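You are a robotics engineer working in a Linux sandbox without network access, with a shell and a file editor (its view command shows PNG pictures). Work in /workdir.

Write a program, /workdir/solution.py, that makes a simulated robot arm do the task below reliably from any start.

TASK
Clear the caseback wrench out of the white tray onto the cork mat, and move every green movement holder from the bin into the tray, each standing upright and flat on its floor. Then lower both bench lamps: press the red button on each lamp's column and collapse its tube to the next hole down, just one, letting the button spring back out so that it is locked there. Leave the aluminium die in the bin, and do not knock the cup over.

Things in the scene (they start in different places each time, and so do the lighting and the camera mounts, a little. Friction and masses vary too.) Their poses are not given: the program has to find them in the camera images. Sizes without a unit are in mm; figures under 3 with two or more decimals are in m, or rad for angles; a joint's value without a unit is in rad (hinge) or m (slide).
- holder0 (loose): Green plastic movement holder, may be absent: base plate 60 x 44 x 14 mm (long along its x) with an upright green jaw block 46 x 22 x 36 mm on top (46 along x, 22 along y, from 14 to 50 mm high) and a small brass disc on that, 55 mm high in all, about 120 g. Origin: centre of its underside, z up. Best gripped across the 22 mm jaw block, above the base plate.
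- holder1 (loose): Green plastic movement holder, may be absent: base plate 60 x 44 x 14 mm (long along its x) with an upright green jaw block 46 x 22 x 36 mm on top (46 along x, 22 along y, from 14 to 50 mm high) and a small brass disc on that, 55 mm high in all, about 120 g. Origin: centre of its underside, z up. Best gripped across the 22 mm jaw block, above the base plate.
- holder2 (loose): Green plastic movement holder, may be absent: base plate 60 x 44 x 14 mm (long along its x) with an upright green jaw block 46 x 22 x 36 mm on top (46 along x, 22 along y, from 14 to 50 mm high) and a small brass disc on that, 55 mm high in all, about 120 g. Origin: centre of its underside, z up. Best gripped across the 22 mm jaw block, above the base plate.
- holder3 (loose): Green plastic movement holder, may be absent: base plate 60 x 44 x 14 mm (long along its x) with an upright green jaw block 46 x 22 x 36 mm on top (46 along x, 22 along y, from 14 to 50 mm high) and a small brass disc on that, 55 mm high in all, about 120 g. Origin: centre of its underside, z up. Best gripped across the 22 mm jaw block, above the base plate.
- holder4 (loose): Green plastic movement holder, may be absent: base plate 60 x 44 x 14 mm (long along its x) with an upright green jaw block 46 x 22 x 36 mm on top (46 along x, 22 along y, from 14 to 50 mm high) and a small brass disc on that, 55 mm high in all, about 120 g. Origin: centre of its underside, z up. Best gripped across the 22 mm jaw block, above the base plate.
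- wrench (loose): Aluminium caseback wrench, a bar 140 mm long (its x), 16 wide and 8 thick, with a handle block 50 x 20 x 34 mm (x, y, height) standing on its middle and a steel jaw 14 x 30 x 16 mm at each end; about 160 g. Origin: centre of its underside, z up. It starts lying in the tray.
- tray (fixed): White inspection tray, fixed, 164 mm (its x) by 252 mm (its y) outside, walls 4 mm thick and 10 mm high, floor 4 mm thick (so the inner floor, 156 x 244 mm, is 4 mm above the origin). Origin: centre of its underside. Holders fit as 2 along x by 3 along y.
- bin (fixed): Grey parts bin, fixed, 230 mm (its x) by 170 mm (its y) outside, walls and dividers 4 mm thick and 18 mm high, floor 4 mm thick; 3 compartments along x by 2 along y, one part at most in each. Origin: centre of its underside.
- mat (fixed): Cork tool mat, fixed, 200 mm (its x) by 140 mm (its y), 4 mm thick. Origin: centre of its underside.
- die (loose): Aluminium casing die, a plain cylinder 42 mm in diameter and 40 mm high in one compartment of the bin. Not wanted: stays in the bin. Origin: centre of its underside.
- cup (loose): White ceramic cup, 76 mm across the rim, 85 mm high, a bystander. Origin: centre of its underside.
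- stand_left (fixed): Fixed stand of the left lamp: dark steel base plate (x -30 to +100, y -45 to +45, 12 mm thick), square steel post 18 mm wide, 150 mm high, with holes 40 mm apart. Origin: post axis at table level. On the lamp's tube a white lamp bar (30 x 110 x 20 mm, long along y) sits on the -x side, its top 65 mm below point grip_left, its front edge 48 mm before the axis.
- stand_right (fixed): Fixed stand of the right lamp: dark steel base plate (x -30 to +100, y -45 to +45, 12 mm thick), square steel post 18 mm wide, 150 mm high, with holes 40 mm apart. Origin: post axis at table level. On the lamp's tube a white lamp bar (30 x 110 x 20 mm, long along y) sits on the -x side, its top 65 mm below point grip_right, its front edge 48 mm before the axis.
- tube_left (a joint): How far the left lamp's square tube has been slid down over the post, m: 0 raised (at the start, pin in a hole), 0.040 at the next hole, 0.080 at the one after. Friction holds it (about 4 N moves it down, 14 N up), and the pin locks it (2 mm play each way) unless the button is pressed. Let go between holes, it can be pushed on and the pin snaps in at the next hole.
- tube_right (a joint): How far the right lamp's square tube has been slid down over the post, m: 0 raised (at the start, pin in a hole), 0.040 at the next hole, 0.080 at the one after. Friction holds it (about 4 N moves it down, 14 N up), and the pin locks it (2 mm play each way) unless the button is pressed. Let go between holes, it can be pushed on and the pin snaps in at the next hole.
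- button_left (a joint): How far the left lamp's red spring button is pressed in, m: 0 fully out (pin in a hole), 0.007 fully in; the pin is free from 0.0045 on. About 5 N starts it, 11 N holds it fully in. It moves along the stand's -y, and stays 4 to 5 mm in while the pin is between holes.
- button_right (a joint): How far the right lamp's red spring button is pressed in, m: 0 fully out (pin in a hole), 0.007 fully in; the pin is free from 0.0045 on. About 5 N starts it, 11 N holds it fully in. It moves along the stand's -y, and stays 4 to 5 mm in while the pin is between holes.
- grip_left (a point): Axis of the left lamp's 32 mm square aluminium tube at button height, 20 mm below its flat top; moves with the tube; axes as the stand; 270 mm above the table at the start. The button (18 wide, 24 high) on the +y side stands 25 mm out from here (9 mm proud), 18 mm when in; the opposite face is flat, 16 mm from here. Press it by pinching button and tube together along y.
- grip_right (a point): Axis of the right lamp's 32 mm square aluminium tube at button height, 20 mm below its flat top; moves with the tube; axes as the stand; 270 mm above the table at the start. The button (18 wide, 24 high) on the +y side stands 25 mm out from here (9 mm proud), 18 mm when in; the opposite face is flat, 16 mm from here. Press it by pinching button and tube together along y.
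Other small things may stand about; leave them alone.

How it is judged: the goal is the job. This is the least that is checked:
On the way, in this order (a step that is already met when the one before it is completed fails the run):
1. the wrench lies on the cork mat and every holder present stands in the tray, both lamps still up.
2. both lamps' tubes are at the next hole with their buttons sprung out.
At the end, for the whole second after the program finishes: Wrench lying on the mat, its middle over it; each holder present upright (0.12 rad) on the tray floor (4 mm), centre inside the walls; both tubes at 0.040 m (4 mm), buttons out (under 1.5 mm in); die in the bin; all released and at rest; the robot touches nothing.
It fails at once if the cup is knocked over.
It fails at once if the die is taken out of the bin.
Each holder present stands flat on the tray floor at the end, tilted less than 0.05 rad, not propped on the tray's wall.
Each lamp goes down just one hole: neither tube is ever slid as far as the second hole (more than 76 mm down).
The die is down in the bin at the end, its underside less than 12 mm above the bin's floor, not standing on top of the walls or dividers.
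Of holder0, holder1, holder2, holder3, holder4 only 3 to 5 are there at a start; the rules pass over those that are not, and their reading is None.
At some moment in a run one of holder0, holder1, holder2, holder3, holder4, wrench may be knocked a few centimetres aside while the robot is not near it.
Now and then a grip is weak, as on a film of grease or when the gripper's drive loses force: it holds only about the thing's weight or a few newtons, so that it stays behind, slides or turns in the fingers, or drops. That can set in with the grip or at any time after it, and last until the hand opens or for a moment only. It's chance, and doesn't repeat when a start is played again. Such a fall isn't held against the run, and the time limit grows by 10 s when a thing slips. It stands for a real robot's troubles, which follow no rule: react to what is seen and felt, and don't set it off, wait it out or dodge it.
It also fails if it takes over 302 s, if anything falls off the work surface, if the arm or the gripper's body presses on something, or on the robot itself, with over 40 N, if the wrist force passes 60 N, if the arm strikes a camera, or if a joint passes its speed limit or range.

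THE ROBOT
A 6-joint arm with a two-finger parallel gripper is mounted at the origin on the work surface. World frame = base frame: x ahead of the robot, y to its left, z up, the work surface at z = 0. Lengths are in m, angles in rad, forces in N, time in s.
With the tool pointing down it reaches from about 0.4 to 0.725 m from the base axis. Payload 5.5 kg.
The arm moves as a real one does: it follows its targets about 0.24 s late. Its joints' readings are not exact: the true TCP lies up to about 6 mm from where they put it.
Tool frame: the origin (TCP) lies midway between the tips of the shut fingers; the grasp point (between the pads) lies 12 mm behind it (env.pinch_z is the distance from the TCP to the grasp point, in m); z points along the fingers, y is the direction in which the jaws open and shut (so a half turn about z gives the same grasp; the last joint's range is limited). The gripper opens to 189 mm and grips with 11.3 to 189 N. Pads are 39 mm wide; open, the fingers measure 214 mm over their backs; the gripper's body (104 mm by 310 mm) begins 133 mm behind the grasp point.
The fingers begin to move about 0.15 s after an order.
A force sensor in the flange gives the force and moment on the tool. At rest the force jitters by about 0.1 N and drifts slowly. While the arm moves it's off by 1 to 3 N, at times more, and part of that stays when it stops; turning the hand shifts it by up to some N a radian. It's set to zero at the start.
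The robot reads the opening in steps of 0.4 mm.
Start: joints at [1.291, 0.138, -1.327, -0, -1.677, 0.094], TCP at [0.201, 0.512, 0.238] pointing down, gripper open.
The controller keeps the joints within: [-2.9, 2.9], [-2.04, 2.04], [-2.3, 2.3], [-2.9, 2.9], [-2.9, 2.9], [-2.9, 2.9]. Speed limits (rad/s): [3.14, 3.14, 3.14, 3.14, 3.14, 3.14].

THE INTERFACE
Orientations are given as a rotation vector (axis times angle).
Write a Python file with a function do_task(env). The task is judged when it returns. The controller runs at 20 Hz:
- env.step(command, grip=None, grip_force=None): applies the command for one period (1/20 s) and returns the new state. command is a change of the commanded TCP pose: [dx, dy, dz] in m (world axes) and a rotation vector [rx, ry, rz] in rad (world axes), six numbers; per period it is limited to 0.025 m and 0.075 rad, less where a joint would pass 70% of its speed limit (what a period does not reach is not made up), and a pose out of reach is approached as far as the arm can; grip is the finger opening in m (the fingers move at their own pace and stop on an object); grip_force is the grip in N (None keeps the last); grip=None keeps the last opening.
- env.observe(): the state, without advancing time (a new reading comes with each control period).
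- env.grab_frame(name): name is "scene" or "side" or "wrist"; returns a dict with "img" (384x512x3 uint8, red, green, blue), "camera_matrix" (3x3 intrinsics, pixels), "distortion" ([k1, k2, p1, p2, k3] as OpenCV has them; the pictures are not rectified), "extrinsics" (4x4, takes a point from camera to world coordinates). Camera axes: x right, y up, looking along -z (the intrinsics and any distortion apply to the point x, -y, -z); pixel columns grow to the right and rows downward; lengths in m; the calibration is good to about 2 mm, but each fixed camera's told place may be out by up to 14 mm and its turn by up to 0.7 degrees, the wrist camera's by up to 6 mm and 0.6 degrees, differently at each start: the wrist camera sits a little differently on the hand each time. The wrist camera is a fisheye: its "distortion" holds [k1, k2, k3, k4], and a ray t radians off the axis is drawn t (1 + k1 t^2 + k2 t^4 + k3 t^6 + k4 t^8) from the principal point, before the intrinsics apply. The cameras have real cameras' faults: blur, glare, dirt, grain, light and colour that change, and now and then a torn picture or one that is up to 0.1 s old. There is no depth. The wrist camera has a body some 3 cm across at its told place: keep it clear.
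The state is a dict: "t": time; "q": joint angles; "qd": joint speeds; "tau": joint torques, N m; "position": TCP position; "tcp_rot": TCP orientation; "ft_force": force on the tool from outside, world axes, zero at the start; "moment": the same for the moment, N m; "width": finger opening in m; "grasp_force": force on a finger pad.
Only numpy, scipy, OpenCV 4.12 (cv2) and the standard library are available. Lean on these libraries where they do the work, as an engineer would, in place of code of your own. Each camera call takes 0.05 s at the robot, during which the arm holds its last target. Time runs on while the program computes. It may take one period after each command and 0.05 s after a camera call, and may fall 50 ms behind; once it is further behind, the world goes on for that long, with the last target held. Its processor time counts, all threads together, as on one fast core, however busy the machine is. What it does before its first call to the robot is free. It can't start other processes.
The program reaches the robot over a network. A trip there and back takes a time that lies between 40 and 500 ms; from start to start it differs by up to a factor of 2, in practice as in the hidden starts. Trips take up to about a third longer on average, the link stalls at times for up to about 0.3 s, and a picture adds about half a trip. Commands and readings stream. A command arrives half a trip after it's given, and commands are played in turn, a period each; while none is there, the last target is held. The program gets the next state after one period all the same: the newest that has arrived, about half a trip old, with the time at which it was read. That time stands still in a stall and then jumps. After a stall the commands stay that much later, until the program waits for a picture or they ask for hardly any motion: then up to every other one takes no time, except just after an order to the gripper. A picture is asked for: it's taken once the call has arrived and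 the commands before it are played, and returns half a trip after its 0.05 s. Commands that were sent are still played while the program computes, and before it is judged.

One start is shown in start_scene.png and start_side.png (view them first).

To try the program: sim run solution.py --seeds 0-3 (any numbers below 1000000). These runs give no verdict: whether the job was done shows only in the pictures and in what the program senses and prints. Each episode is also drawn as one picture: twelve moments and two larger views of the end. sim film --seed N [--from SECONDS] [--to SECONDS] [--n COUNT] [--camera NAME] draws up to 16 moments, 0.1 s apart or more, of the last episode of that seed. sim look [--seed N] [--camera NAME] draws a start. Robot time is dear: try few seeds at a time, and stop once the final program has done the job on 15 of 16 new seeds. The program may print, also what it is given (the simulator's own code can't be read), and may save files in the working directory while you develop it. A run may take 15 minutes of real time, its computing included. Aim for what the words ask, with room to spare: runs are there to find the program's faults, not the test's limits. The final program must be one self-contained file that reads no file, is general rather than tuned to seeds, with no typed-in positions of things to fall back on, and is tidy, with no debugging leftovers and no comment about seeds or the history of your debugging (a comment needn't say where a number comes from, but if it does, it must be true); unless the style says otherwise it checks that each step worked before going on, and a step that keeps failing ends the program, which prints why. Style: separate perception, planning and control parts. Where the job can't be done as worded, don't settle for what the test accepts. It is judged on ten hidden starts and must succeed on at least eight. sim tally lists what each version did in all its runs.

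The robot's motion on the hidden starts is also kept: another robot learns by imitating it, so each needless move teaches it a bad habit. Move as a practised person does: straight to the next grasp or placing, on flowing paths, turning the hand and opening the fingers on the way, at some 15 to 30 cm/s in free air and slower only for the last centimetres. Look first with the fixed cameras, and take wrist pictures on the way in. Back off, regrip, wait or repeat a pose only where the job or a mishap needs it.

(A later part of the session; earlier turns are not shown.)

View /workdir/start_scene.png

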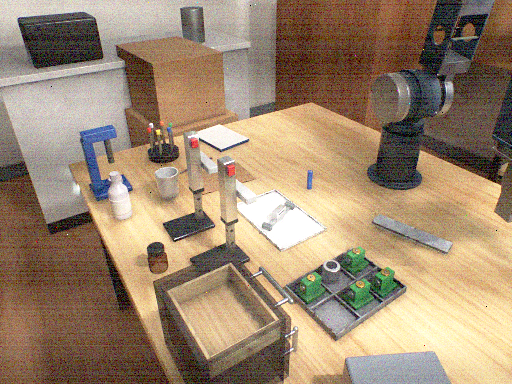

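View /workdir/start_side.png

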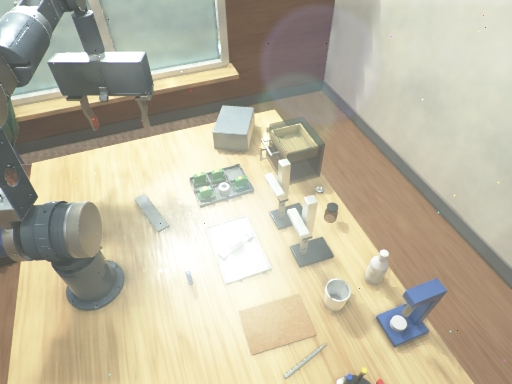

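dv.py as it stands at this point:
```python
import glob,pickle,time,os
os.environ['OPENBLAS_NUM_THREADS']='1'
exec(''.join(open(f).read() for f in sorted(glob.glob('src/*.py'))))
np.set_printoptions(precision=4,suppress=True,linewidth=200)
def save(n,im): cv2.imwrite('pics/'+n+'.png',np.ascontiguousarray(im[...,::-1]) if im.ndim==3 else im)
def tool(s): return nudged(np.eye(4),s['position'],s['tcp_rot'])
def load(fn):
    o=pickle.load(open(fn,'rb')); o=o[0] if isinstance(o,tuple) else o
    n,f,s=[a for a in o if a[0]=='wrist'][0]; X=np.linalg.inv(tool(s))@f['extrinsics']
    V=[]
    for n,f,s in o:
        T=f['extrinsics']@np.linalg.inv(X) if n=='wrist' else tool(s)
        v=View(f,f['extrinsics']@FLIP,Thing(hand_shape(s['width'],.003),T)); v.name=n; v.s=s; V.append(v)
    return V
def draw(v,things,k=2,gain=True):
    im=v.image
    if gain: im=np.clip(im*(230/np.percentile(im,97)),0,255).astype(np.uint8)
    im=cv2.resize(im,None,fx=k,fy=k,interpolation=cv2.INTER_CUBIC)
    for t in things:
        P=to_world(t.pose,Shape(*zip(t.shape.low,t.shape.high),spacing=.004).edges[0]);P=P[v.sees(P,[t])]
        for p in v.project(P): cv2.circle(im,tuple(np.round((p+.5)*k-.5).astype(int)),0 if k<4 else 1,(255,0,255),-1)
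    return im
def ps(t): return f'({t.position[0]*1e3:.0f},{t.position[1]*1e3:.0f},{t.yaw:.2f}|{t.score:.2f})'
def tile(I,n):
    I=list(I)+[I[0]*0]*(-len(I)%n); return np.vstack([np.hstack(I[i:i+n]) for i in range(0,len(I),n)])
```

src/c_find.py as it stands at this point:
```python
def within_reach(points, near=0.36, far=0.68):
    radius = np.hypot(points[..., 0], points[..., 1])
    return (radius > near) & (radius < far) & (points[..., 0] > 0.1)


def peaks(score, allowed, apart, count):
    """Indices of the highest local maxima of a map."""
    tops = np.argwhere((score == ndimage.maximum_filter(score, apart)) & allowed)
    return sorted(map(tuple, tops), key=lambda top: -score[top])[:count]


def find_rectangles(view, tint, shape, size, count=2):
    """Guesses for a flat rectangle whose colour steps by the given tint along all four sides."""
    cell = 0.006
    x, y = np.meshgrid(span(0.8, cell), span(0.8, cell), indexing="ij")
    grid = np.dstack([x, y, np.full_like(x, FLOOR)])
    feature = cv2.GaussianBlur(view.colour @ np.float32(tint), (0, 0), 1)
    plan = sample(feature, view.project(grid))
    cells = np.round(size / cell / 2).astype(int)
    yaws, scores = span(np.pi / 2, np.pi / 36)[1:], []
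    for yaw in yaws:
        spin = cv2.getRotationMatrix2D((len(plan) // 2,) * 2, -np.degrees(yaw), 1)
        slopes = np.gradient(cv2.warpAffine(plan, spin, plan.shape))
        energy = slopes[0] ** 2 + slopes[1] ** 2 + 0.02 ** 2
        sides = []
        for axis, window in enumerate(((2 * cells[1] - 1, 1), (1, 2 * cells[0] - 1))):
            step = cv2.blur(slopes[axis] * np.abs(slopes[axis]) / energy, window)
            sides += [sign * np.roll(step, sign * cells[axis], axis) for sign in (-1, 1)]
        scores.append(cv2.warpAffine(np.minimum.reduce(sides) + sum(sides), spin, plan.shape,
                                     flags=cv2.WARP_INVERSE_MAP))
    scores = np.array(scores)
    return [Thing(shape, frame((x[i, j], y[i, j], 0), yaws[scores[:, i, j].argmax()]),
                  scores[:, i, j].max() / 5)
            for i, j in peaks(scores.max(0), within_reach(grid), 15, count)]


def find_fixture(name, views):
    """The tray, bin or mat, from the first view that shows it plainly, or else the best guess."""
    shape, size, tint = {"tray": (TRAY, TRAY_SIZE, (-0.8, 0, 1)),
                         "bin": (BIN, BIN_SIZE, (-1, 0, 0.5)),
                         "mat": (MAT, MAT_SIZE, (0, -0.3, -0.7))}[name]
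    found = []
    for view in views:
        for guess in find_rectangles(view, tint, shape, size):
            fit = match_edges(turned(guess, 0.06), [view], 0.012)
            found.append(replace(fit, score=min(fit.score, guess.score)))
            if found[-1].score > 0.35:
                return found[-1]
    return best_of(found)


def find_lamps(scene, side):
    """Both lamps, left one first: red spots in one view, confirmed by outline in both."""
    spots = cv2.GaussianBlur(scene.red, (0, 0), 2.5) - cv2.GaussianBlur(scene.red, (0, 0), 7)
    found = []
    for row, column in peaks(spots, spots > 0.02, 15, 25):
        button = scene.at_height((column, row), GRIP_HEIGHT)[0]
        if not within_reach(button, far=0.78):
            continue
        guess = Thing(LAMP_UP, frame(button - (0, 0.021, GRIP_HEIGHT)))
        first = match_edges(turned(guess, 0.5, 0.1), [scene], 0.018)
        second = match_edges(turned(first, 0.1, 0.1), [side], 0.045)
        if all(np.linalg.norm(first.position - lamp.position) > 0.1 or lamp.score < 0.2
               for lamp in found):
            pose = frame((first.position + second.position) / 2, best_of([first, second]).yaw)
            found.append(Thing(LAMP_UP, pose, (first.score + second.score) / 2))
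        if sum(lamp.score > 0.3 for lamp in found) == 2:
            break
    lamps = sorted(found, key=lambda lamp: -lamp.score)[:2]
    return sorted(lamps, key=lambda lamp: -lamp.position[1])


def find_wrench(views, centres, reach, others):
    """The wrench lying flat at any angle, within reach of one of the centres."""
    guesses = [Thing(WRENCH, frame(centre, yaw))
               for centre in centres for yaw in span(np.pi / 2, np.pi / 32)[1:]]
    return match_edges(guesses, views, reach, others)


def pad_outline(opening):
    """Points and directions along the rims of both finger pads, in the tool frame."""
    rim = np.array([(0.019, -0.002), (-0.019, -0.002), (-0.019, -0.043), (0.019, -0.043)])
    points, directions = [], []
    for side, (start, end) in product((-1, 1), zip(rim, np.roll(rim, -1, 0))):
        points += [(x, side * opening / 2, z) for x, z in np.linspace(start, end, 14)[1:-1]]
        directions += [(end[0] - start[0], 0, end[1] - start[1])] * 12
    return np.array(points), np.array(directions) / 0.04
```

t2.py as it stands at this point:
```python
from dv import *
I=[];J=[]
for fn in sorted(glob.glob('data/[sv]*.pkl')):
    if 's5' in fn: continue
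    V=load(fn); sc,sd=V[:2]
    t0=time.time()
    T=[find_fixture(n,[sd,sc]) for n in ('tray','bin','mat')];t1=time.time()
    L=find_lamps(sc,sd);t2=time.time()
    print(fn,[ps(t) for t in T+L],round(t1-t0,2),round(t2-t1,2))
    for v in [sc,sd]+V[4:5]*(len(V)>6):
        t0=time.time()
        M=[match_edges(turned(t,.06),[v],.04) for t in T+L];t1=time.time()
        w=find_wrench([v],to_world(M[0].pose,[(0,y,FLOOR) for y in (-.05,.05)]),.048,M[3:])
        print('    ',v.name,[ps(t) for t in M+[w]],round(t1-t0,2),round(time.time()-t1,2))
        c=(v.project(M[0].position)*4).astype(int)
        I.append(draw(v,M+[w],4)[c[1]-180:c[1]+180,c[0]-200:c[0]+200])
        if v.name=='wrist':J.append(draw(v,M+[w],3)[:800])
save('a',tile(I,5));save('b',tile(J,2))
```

```bash
cd /workdir; python3 - <<'E'
s=open('src/c_find.py').read()
s=s[:s.index('def pad_outline')]
s=s.replace("def find_rectangles(view, tint, shape, size, count=2):","def find_rectangles(view, tint, shape, size, taken):")
s=s.replace("""    scores = np.array(scores)
""","""    scores, allowed = np.array(scores), within_reach(grid)
    for thing in taken:
        allowed &= np.linalg.norm(grid - thing.position, axis=-1) > 0.15
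""").replace("within_reach(grid), 15, count)","allowed, 15, 2)")
s=s.replace("def find_fixture(name, views):","def find_fixture(name, views, taken):").replace("tint, shape, size):\n            fit","tint, shape, size, taken):\n            fit")
s+='''def measure_mount(view, opening):
    """Correction of the wrist camera's pose, in its own frame, from where it sees the pads."""
    pads = Shape(*[block(0.037, 0.002, -0.043, -0.002, y=side * (opening / 2 + 0.001))
                   for side in (-1, 1)], spacing=0.003)
    tool, hand = view.hand.pose, view.hand
    view.hand = Thing(pads, tool)
    guesses = [Thing(pads, nudged(tool, rise * UP)) for rise in span(0.006, 0.003)]
    seen = match_edges(guesses, [view], 0.009)
    seen = polish_edges(seen, [view], moves=np.diag([0.001, 0.001, 0.002, 0, 0, 0.005])[[0, 1, 2, 5]])
    view.hand = hand
    return seen


def register(view, pairs):
    """The camera pose at which each thing as this view saw it coincides with its known pose."""
    points = np.vstack([known.corners.reshape(-1, 3)[:24] for _, known in pairs])
    pixels = view.project(np.vstack([seen.corners.reshape(-1, 3)[:24] for seen, _ in pairs]))
    scale = np.repeat([0.010, 0.009], 3)

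    def camera(change):
        return nudged(view.pose, *np.split(change * scale, 2))

    def misfit(change):
        as_told = to_world(view.pose, to_local(camera(change), points))
        return np.r_[(view.project(as_told) - pixels).ravel(), change]

    return camera(least_squares(misfit, np.zeros(6), loss="soft_l1", xtol=1e-3).x)


DISC = np.array([(0.011 * np.cos(a), 0.011 * np.sin(a), z)
                 for a in span(np.pi, np.pi / 5)[1:] for z in (0.050, 0.055)])
HOLDER_POINTS = np.vstack([*HOLDER.corners, DISC])


def paint_holder(canvas, view, pose, corner=(0, 0), zoom=1, disc=0):
    """Draw a holder's silhouette with ones, and its brass disc, if in front, with the value disc."""
    pixels = (view.project(to_world(pose, HOLDER_POINTS)) - corner + 0.5) * zoom - 0.5
    pixels = np.round(16 * pixels).astype(np.int32)
    parts = [(pixels[:8], 1), (pixels[8:16], 1)]
    if to_local(pose, view.eye)[2] > 0.05:
        parts.append((pixels[16:], disc))
    for part, value in parts:
        cv2.fillConvexPoly(canvas, cv2.convexHull(part), value, shift=4)
    return canvas


class Silhouette:
    """The green around one place in a view, less what is hidden or belongs to other holders."""

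    def __init__(self, view, centre, holders, others, radius=0.065):
        self.view = view
        scale = view.matrix[0, 0] / np.linalg.norm(centre - view.eye)
        half = int(radius * scale)
        self.zoom = int(np.clip(round(1500 / scale), 1, 5))
        self.corner = np.round(view.project(centre)) - half
        pixels = self.corner + np.indices((2 * half, 2 * half)).T
        points = view.at_height(pixels[::2, ::2], centre[2])
        seen = view.sees(points, others).reshape(half, half).astype(np.float32)
        size = (2 * half * self.zoom,) * 2
        claimed = np.zeros(size, np.float32)
        for holder in holders:
            paint_holder(claimed, view, holder.pose, self.corner, self.zoom, disc=1)
        self.open = cv2.resize(seen, size) * (1 - claimed)
        self.gain = (2 * cv2.resize(sample(view.green, pixels), size) - 1) * self.open

    def mask(self, pose):
        return paint_holder(np.zeros_like(self.gain), self.view, pose, self.corner, self.zoom)

    def score(self, pose):
        """Green minus other pixels within the silhouette."""
        return float(np.vdot(self.mask(pose), self.gain))

    def area(self, pose):
        return float(np.vdot(self.mask(pose), self.open))

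    def visible(self, pose):
        return self.area(pose) / (self.mask(pose).sum() + 1)


def fit_holder(pose, silhouettes, moves=2 * PLANAR):
    """The holder near a pose; its score is 1 if all of it that can be seen is green."""
    pose, gain = climb(lambda pose: sum(s.score(pose) for s in silhouettes), pose, moves)
    return Thing(HOLDER, pose, gain / (sum(s.area(pose) for s in silhouettes) + 100))


def middle(thing):
    return to_world(thing.pose, 0.02 * UP)


def compartments(bin_):
    return [bin_.pose @ frame((x, y, FLOOR))
            for x, y in product((-0.0753, 0, 0.0753), (-0.0415, 0.0415))]


'''
s=s.replace("    view.hand = Thing(pads, tool)\n","    view.hand = Thing(pads, frame((0,0,5)))\n")
open('src/c_find.py','w').write(s)
E
cat > t3.py <<'E'
from dv import *
I=[];J=[];G=[]
for fn in sorted(glob.glob('data/[sv]*.pkl')):
    if 's5' in fn: continue
    V=load(fn); print(fn)
    for k,v in enumerate(V[:10]):
        if v.name!='wrist':continue
        t0=time.time();p=measure_mount(v,v.s['width']); D=np.linalg.inv(v.hand.pose)@p.pose
        print('   ',round(v.s['width'],3),(D[:3,3]*1e3).round(1),round(np.degrees(D[1,0]),2),round(p.score,2),round(time.time()-t0,3))
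        if k==2: im=draw(v,[p],4)[740:1000];I.append(np.hstack([im[:,500:750],im[:,1200:1450]])); C=np.linalg.inv(v.pose)@v.hand.pose@np.linalg.inv(p.pose)@v.pose
    sc,sd=V[:2]
    T=find_lamps(sc,sd)
    for n in ('bin','tray','mat'): T.append(find_fixture(n,[sd,sc],T))
    print([ps(t) for t in T])
    G.append(np.hstack([v.green[130:330,150:420] for v in V[:3]]))
    if len(V)>6:
        for v in V:
            if v.name=='wrist': v.pose=v.pose@C
        for k in (3,5,6,9,10,4):
            M=[match_edges(turned(t,.06),[V[k]],.03) for t in T]; print('  ',k,[ps(t) for t in M])
        for v in (sc,sd):
            S=[match_edges(turned(t,.06),[v],.036) for t in M]
            v.pose=register(v,[(a,b) for a,b in zip(S,M) if a.score>.15])
            print('  ',v.name,[ps(polish_edges(t,[v])) for t in M])
        for vs in ([sc],[sd],[sc,sd],[V[3]],[V[4]],[V[6]]):
            t0=time.time()
            H=[Thing(HOLDER,p) for p in compartments(M[2])]
            for it in range(2):
                for i,h in enumerate(H):
                    H[i]=fit_holder(h.pose,[Silhouette(v,middle(h),H[:i]+H[i+1:],M[:2]) for v in vs])
                H=[h for h in H if h.score>.3]
            print('     H',vs[0].name,[ps(h) for h in H],round(time.time()-t0,2))
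            v=vs[0];c=(v.project(M[2].position)*4).astype(int)
            J.append(cv2.getRectSubPix(draw(v,H,4),(480,560),tuple(map(float,c))))
save('a',np.vstack([tile(I,4)[:,:2000],cv2.resize(np.dstack([(tile(G,3)*255).astype(np.uint8)]*3),(2000,500))]));save('b',tile(J,6))
E
python3 t3.py
```

View /workdir/pics/a.png

View /workdir/pics/b.png

```text
data/s0.pkl
    0.188 [-2.  -0.6 -5.4] -0.78 0.94 0.126
    0.188 [-2.1 -0.4 -5.3] -0.7 0.94 0.078
['(686,17,-0.19|0.33)', '(681,-162,-0.04|0.43)', '(510,307,0.07|0.44)', '(490,-46,-0.12|0.61)', '(494,-304,-0.16|0.50)']
data/s1.pkl
    0.188 [-0.7 -5.8 -5. ] -0.69 0.99 0.029
    0.188 [-0.7 -5.8 -4.8] -0.74 0.99 0.032
['(689,62,-0.02|0.49)', '(679,-162,-0.17|0.66)', '(494,270,-0.02|0.58)', '(495,-15,0.10|0.74)', '(499,-340,0.01|0.49)']
data/s2.pkl
    0.188 [-2.4 -0.2 -2.1] 0.25 0.8 0.036
    0.188 [-2.6 -0.1 -2.3] 0.51 0.8 0.032
['(695,76,0.06|0.42)', '(703,-126,-0.16|0.61)', '(524,310,-0.10|0.40)', '(502,-30,-0.11|0.72)', '(500,-301,-0.09|0.37)']
data/s3.pkl
    0.188 [ 1.9 -1.6 -6.1] -0.03 0.95 0.02
    0.188 [ 1.8 -1.6 -6. ] -0.06 0.95 0.022
['(690,51,0.20|0.44)', '(681,-151,-0.11|0.62)', '(492,269,-0.10|0.46)', '(488,-52,0.01|0.58)', '(518,-330,-0.00|0.72)']
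data/s4.pkl
    0.188 [ 2.2 -1.7  0.3] -0.61 1.0 0.021
    0.188 [ 2.3 -1.6  0.5] -0.42 0.99 0.037
['(677,56,-0.04|0.35)', '(687,-142,0.06|0.50)', '(500,273,-0.08|0.56)', '(500,-34,-0.11|0.37)', '(577,-339,1.10|0.37)']
data/v5.pkl
    0.188 [ 6.1 -0.2 -1.6] -0.14 1.02 0.023
    0.07 [ 7.2 -0.  -2.7] 0.4 0.67 0.023
    0.07 [ 6.6 -0.  -2.5] 0.73 0.82 0.021
    0.07 [ 6.5 -0.1 -1.8] 0.71 0.86 0.052
    0.06 [ 4.3 -0.1 -1.8] 0.83 0.75 0.037
    0.08 [ 5.5 -0.1 -2.2] 0.86 0.68 0.041
['(687,72,0.17|0.44)', '(681,-165,-0.22|0.57)', '(478,289,-0.13|0.60)', '(500,-10,-0.06|0.55)', '(467,-299,-0.06|0.53)']
   3 ['(684,74,0.17|0.44)', '(678,-161,-0.20|0.43)', '(484,280,-0.14|0.74)', '(505,-10,-0.05|0.41)', '(471,-293,-0.06|0.16)']
   5 ['(687,72,0.13|0.40)', '(681,-160,-0.22|0.63)', '(483,280,-0.13|0.60)', '(506,-16,-0.05|0.62)', '(477,-305,-0.06|0.29)']
   6 ['(685,73,0.17|0.48)', '(678,-160,-0.22|0.32)', '(484,281,-0.14|0.58)', '(504,-9,-0.05|0.38)', '(473,-288,-0.09|0.24)']
   9 ['(686,74,0.17|0.67)', '(678,-159,-0.21|0.58)', '(484,278,-0.12|0.52)', '(506,-10,-0.05|0.50)', '(477,-296,-0.09|0.20)']
   10 ['(686,73,0.16|0.58)', '(680,-160,-0.23|0.62)', '(481,283,-0.19|0.28)', '(505,-11,-0.04|0.24)', '(459,-284,-0.18|0.29)']
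   4 ['(688,72,0.18|0.56)', '(681,-161,-0.23|0.57)', '(484,282,-0.11|0.59)', '(506,-16,-0.05|0.66)', '(477,-296,-0.09|0.27)']
   scene ['(687,73,0.16|0.29)', '(683,-166,-0.22|0.55)', '(482,279,-0.13|0.38)', '(504,-12,-0.07|0.25)', '(477,-316,0.00|0.12)']
   side ['(688,72,0.18|0.57)', '(682,-159,-0.21|0.59)', '(482,283,-0.11|0.59)', '(507,-15,-0.06|0.56)', '(474,-303,-0.07|0.55)']
     H scene ['(413,320,-0.10|0.67)', '(477,234,0.00|0.70)', '(488,316,-0.07|0.69)', '(551,231,0.00|0.70)', '(562,309,-0.07|0.67)'] 0.19
     H side ['(418,332,-0.12|0.56)', '(480,241,-0.13|0.81)', '(492,317,-0.05|0.79)', '(556,239,-0.14|0.78)', '(566,309,-0.12|0.76)'] 0.15
     H scene ['(415,321,-0.08|0.59)', '(479,236,0.02|0.70)', '(490,316,-0.03|0.72)', '(552,232,-0.03|0.66)', '(564,309,-0.06|0.68)'] 0.25
     H wrist ['(415,324,-0.19|0.78)', '(478,237,-0.12|0.84)', '(490,318,-0.18|0.78)', '(552,233,-0.11|0.82)', '(564,311,-0.15|0.81)'] 0.15
     H wrist ['(410,325,-0.46|0.66)', '(480,241,-0.03|0.62)', '(490,316,0.06|0.69)', '(555,237,-0.11|0.69)', '(565,307,-0.09|0.74)'] 0.15
     H wrist ['(413,324,-0.18|0.85)', '(477,238,-0.09|0.71)', '(489,319,-0.18|0.81)', '(553,234,-0.12|0.77)', '(564,311,-0.17|0.77)'] 0.17
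data/v6.pkl
    0.188 [ 1.   0.2 -7.8] 0.07 0.93 0.036
    0.07 [ 1.1  0.3 -9.6] 0.89 0.68 0.038
    0.07 [ 0.8  0.3 -9.3] 1.24 0.64 0.034
    0.07 [ 1.4  0.2 -9.5] 0.45 0.69 0.034
    0.06 [ 2.1  0.2 -9.4] -0.36 0.71 0.045
    0.08 [ 0.7  0.2 -8.6] 1.16 0.6 0.047
['(684,77,0.13|0.40)', '(681,-173,-0.04|0.52)', '(541,300,-0.06|0.58)', '(505,-29,-0.04|0.68)', '(518,-319,0.10|0.49)']
   3 ['(675,77,0.17|0.45)', '(671,-170,-0.00|0.39)', '(528,294,-0.04|0.62)', '(498,-36,-0.01|0.52)', '(514,-315,0.11|0.28)']
   5 ['(673,77,0.13|0.39)', '(671,-177,-0.01|0.50)', '(526,298,-0.06|0.43)', '(495,-38,-0.02|0.47)', '(514,-329,0.11|0.33)']
   6 ['(675,80,0.17|0.39)', '(674,-171,0.00|0.29)', '(530,294,-0.04|0.60)', '(503,-34,-0.03|0.38)', '(516,-312,0.12|0.35)']
   9 ['(674,76,0.15|0.62)', '(672,-174,-0.01|0.65)', '(527,294,-0.03|0.46)', '(498,-37,-0.02|0.49)', '(516,-321,0.10|0.47)']
   10 ['(673,74,0.15|0.31)', '(673,-176,-0.01|0.52)', '(526,291,-0.04|0.36)', '(498,-37,-0.03|0.19)', '(512,-298,0.22|0.14)']
   4 ['(676,77,0.14|0.55)', '(671,-173,-0.06|0.49)', '(528,293,-0.04|0.58)', '(501,-39,-0.02|0.61)', '(515,-321,0.11|0.36)']
   scene ['(675,75,0.17|0.24)', '(673,-175,-0.04|0.45)', '(528,292,-0.05|0.46)', '(498,-35,-0.02|0.33)', '(517,-318,0.12|0.20)']
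   side ['(675,77,0.15|0.56)', '(673,-173,-0.02|0.58)', '(530,291,-0.05|0.57)', '(499,-36,-0.03|0.70)', '(516,-324,0.11|0.51)']
     H scene ['(453,334,0.04|0.56)', '(525,255,0.06|0.57)', '(528,329,0.01|0.58)', '(599,253,0.06|0.53)'] 0.09
     H side ['(528,268,-0.08|0.69)', '(531,331,-0.14|0.68)', '(602,261,-0.09|0.66)'] 0.09
     H scene ['(526,257,0.05|0.53)', '(529,329,-0.01|0.61)', '(600,254,0.04|0.54)'] 0.21
     H wrist ['(526,259,0.01|0.75)', '(530,334,-0.01|0.61)', '(602,256,0.03|0.79)'] 0.14
     H wrist ['(449,348,0.04|0.50)', '(525,266,0.03|0.67)', '(528,328,0.01|0.59)', '(600,259,-0.01|0.66)'] 0.15
     H wrist ['(452,341,-0.04|0.83)', '(527,259,0.00|0.51)', '(531,332,-0.04|0.42)', '(601,256,0.00|0.79)'] 0.16
data/v7.pkl
    0.188 [ 0.7 -2.8 -5. ] -0.62 0.79 0.026
    0.07 [ 1.  -3.1 -6.9] -0.41 0.65 0.026
    0.07 [ 0.9 -3.  -5.3] -0.79 0.69 0.028
    0.07 [ 0.8 -2.8 -5.6] -0.2 0.79 0.031
    0.06 [ 0.2 -3.1 -7.1] -0.52 0.79 0.025
    0.08 [ 0.3 -2.8 -5.3] 0.95 0.61 0.033
['(673,53,0.04|0.42)', '(687,-134,0.24|0.60)', '(483,315,0.09|0.44)', '(491,1,-0.07|0.61)', '(511,-310,-0.06|0.36)']
   3 ['(680,45,0.04|0.48)', '(694,-142,0.25|0.43)', '(495,303,0.09|0.60)', '(497,-6,-0.07|0.46)', '(518,-309,-0.06|0.31)']
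   5 ['(681,43,0.01|0.34)', '(696,-142,0.24|0.54)', '(498,298,0.06|0.40)', '(499,-10,-0.06|0.52)', '(521,-314,-0.08|0.24)']
   6 ['(681,47,0.04|0.45)', '(693,-134,0.26|0.21)', '(495,309,0.09|0.47)', '(502,-5,-0.06|0.45)', '(519,-306,-0.07|0.44)']
   9 ['(680,45,0.02|0.72)', '(693,-142,0.24|0.62)', '(495,304,0.10|0.44)', '(498,-5,-0.06|0.62)', '(519,-312,-0.06|0.40)']
   10 ['(679,44,0.02|0.57)', '(695,-142,0.25|0.61)', '(494,304,0.09|0.29)', '(484,-5,-0.01|0.21)', '(499,-327,0.17|0.31)']
   4 ['(682,43,0.05|0.53)', '(693,-143,0.24|0.51)', '(496,304,0.07|0.49)', '(499,-6,-0.07|0.66)', '(519,-313,-0.07|0.46)']
   scene ['(682,44,0.01|0.34)', '(693,-144,0.23|0.61)', '(498,304,0.09|0.51)', '(498,-4,-0.08|0.49)', '(513,-312,-0.09|0.12)']
   side ['(681,41,0.03|0.50)', '(695,-142,0.24|0.59)', '(495,307,0.09|0.44)', '(501,-6,-0.07|0.64)', '(518,-315,-0.08|0.38)']
     H scene ['(414,336,0.16|0.51)', '(567,354,0.22|0.46)'] 0.11
     H side ['(430,257,-0.05|0.73)', '(422,332,0.15|0.76)', '(502,258,0.15|0.75)', '(569,354,0.06|0.64)'] 0.1
     H scene ['(426,254,0.26|0.38)', '(419,337,0.11|0.54)', '(499,256,0.31|0.34)', '(568,354,0.20|0.54)'] 0.16
     H wrist ['(422,256,0.16|0.61)', '(416,340,0.07|0.73)', '(498,258,0.04|0.52)', '(566,359,0.11|0.73)'] 0.14
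     H wrist ['(416,262,0.40|0.71)', '(413,336,0.56|0.62)', '(566,362,0.09|0.60)'] 0.12
     H wrist ['(420,252,0.20|0.67)', '(413,341,0.08|0.89)', '(497,258,0.07|0.57)', '(565,359,0.14|0.71)'] 0.17
data/v8.pkl
    0.188 [-0.  -3.  -4.5] 0.57 1.06 0.034
    0.07 [ 1.3 -3.  -6. ] 0.29 0.67 0.034
    0.07 [ 0.4 -3.1 -6.2] 0.8 0.86 0.034
    0.07 [ 0.8 -3.1 -5.7] 0.13 0.79 0.034
    0.06 [ 0.7 -3.3 -5.5] 0.66 0.81 0.034
    0.08 [ 0.3 -3.1 -5.7] 1.05 0.58 0.033
['(682,18,-0.05|0.47)', '(678,-166,0.06|0.63)', '(519,263,-0.02|0.50)', '(487,-18,0.07|0.64)', '(471,-335,-0.08|0.46)']
   3 ['(681,32,-0.00|0.49)', '(680,-153,0.10|0.39)', '(524,280,-0.03|0.63)', '(495,-0,0.08|0.43)', '(484,-310,-0.05|0.26)']
   5 ['(676,33,-0.04|0.32)', '(676,-154,0.08|0.55)', '(521,276,-0.04|0.48)', '(489,-6,0.08|0.47)', '(481,-314,-0.07|0.34)']
   6 ['(682,32,-0.02|0.46)', '(680,-150,0.08|0.33)', '(525,281,-0.03|0.61)', '(494,2,0.06|0.43)', '(484,-308,-0.06|0.39)']
   9 ['(680,32,-0.03|0.63)', '(679,-154,0.10|0.65)', '(522,277,-0.02|0.46)', '(491,-3,0.08|0.50)', '(484,-313,-0.06|0.37)']
   10 ['(680,30,-0.03|0.58)', '(678,-155,0.08|0.46)', '(521,275,-0.02|0.37)', '(489,-1,0.07|0.24)', '(463,-322,0.07|0.27)']
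   4 ['(680,31,-0.00|0.51)', '(679,-153,0.07|0.57)', '(523,278,-0.04|0.54)', '(491,-1,0.08|0.72)', '(482,-313,-0.06|0.44)']
   scene ['(680,31,-0.04|0.48)', '(678,-154,0.07|0.62)', '(522,279,-0.03|0.60)', '(492,-1,0.08|0.57)', '(482,-313,-0.07|0.19)']
   side ['(679,30,-0.05|0.45)', '(678,-152,0.07|0.64)', '(522,280,-0.01|0.49)', '(492,-0,0.07|0.64)', '(481,-315,-0.07|0.47)']
     H scene ['(445,232,0.14|0.53)', '(448,318,0.10|0.48)', '(520,233,0.12|0.59)', '(594,236,0.07|0.53)', '(597,316,0.11|0.51)'] 0.15
     H side ['(448,239,-0.11|0.50)', '(451,318,-0.14|0.52)', '(523,237,-0.19|0.63)', '(598,241,-0.18|0.75)', '(600,314,-0.22|0.65)'] 0.15
     H scene ['(447,234,0.14|0.47)', '(450,319,0.11|0.47)', '(521,233,0.02|0.57)', '(597,238,-0.01|0.58)', '(598,316,0.10|0.53)'] 0.24
     H wrist ['(445,236,-0.07|0.58)', '(449,324,-0.09|0.65)', '(521,236,-0.06|0.55)', '(598,240,-0.07|0.61)', '(600,321,-0.03|0.69)'] 0.15
     H wrist ['(441,238,-0.07|0.47)', '(444,325,-0.50|0.37)', '(520,239,0.04|0.44)', '(596,245,-0.02|0.71)', '(598,317,-0.05|0.73)'] 0.19
     H wrist ['(449,325,-0.08|0.64)', '(521,236,-0.02|0.46)', '(598,241,-0.05|0.65)', '(600,321,-0.07|0.59)'] 0.18
```

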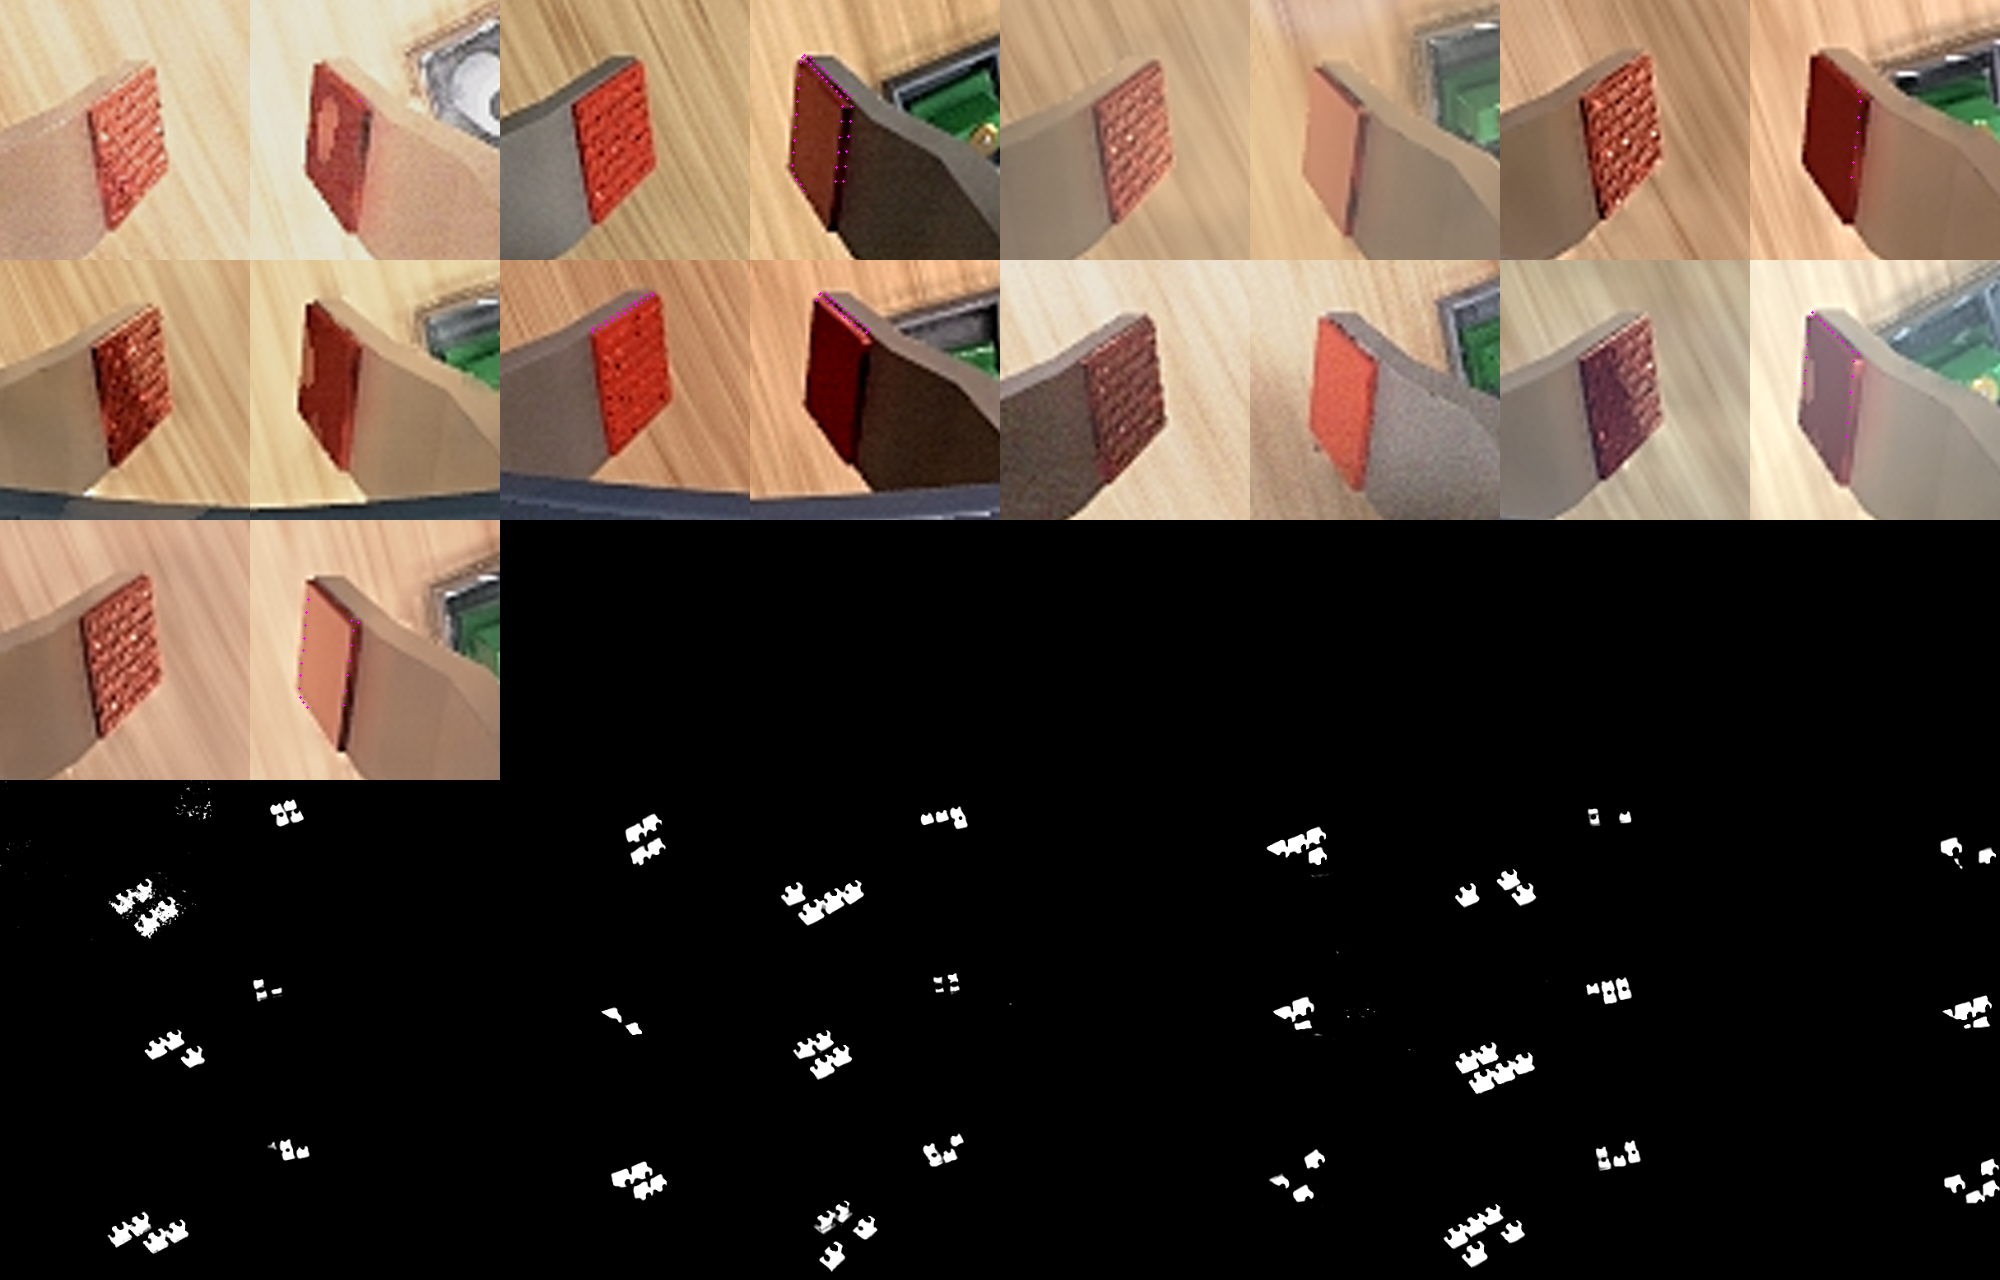

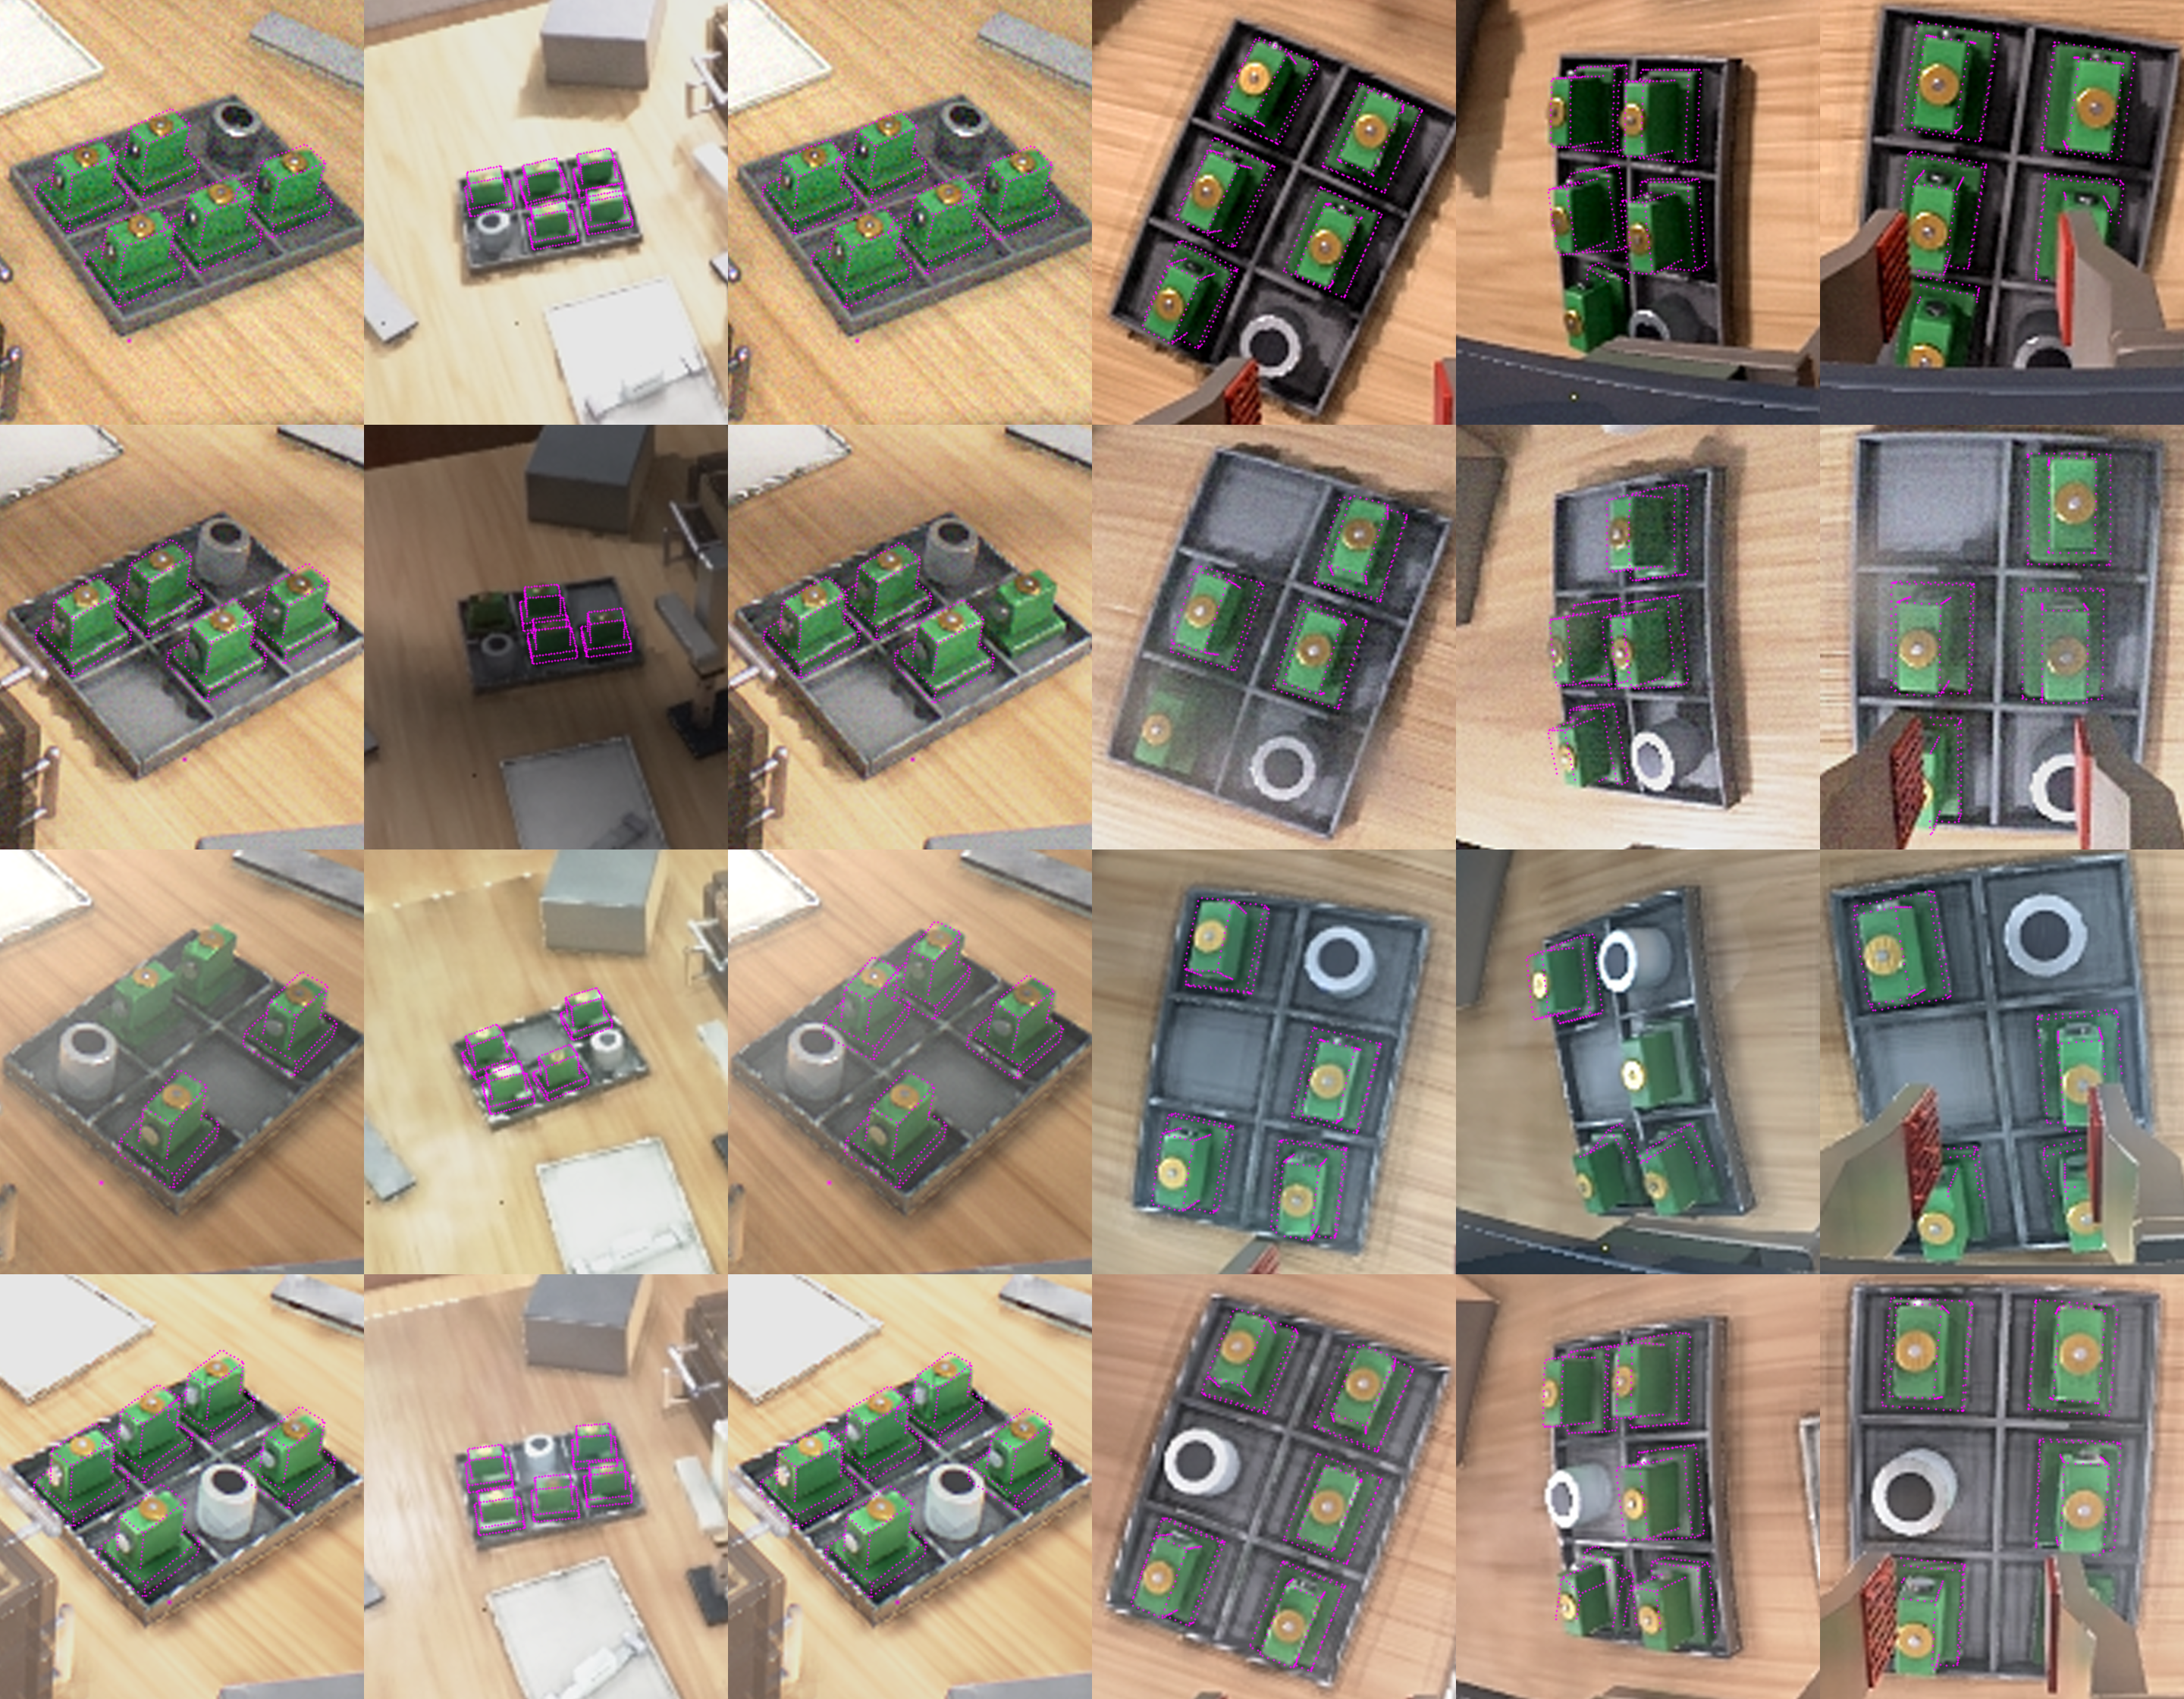

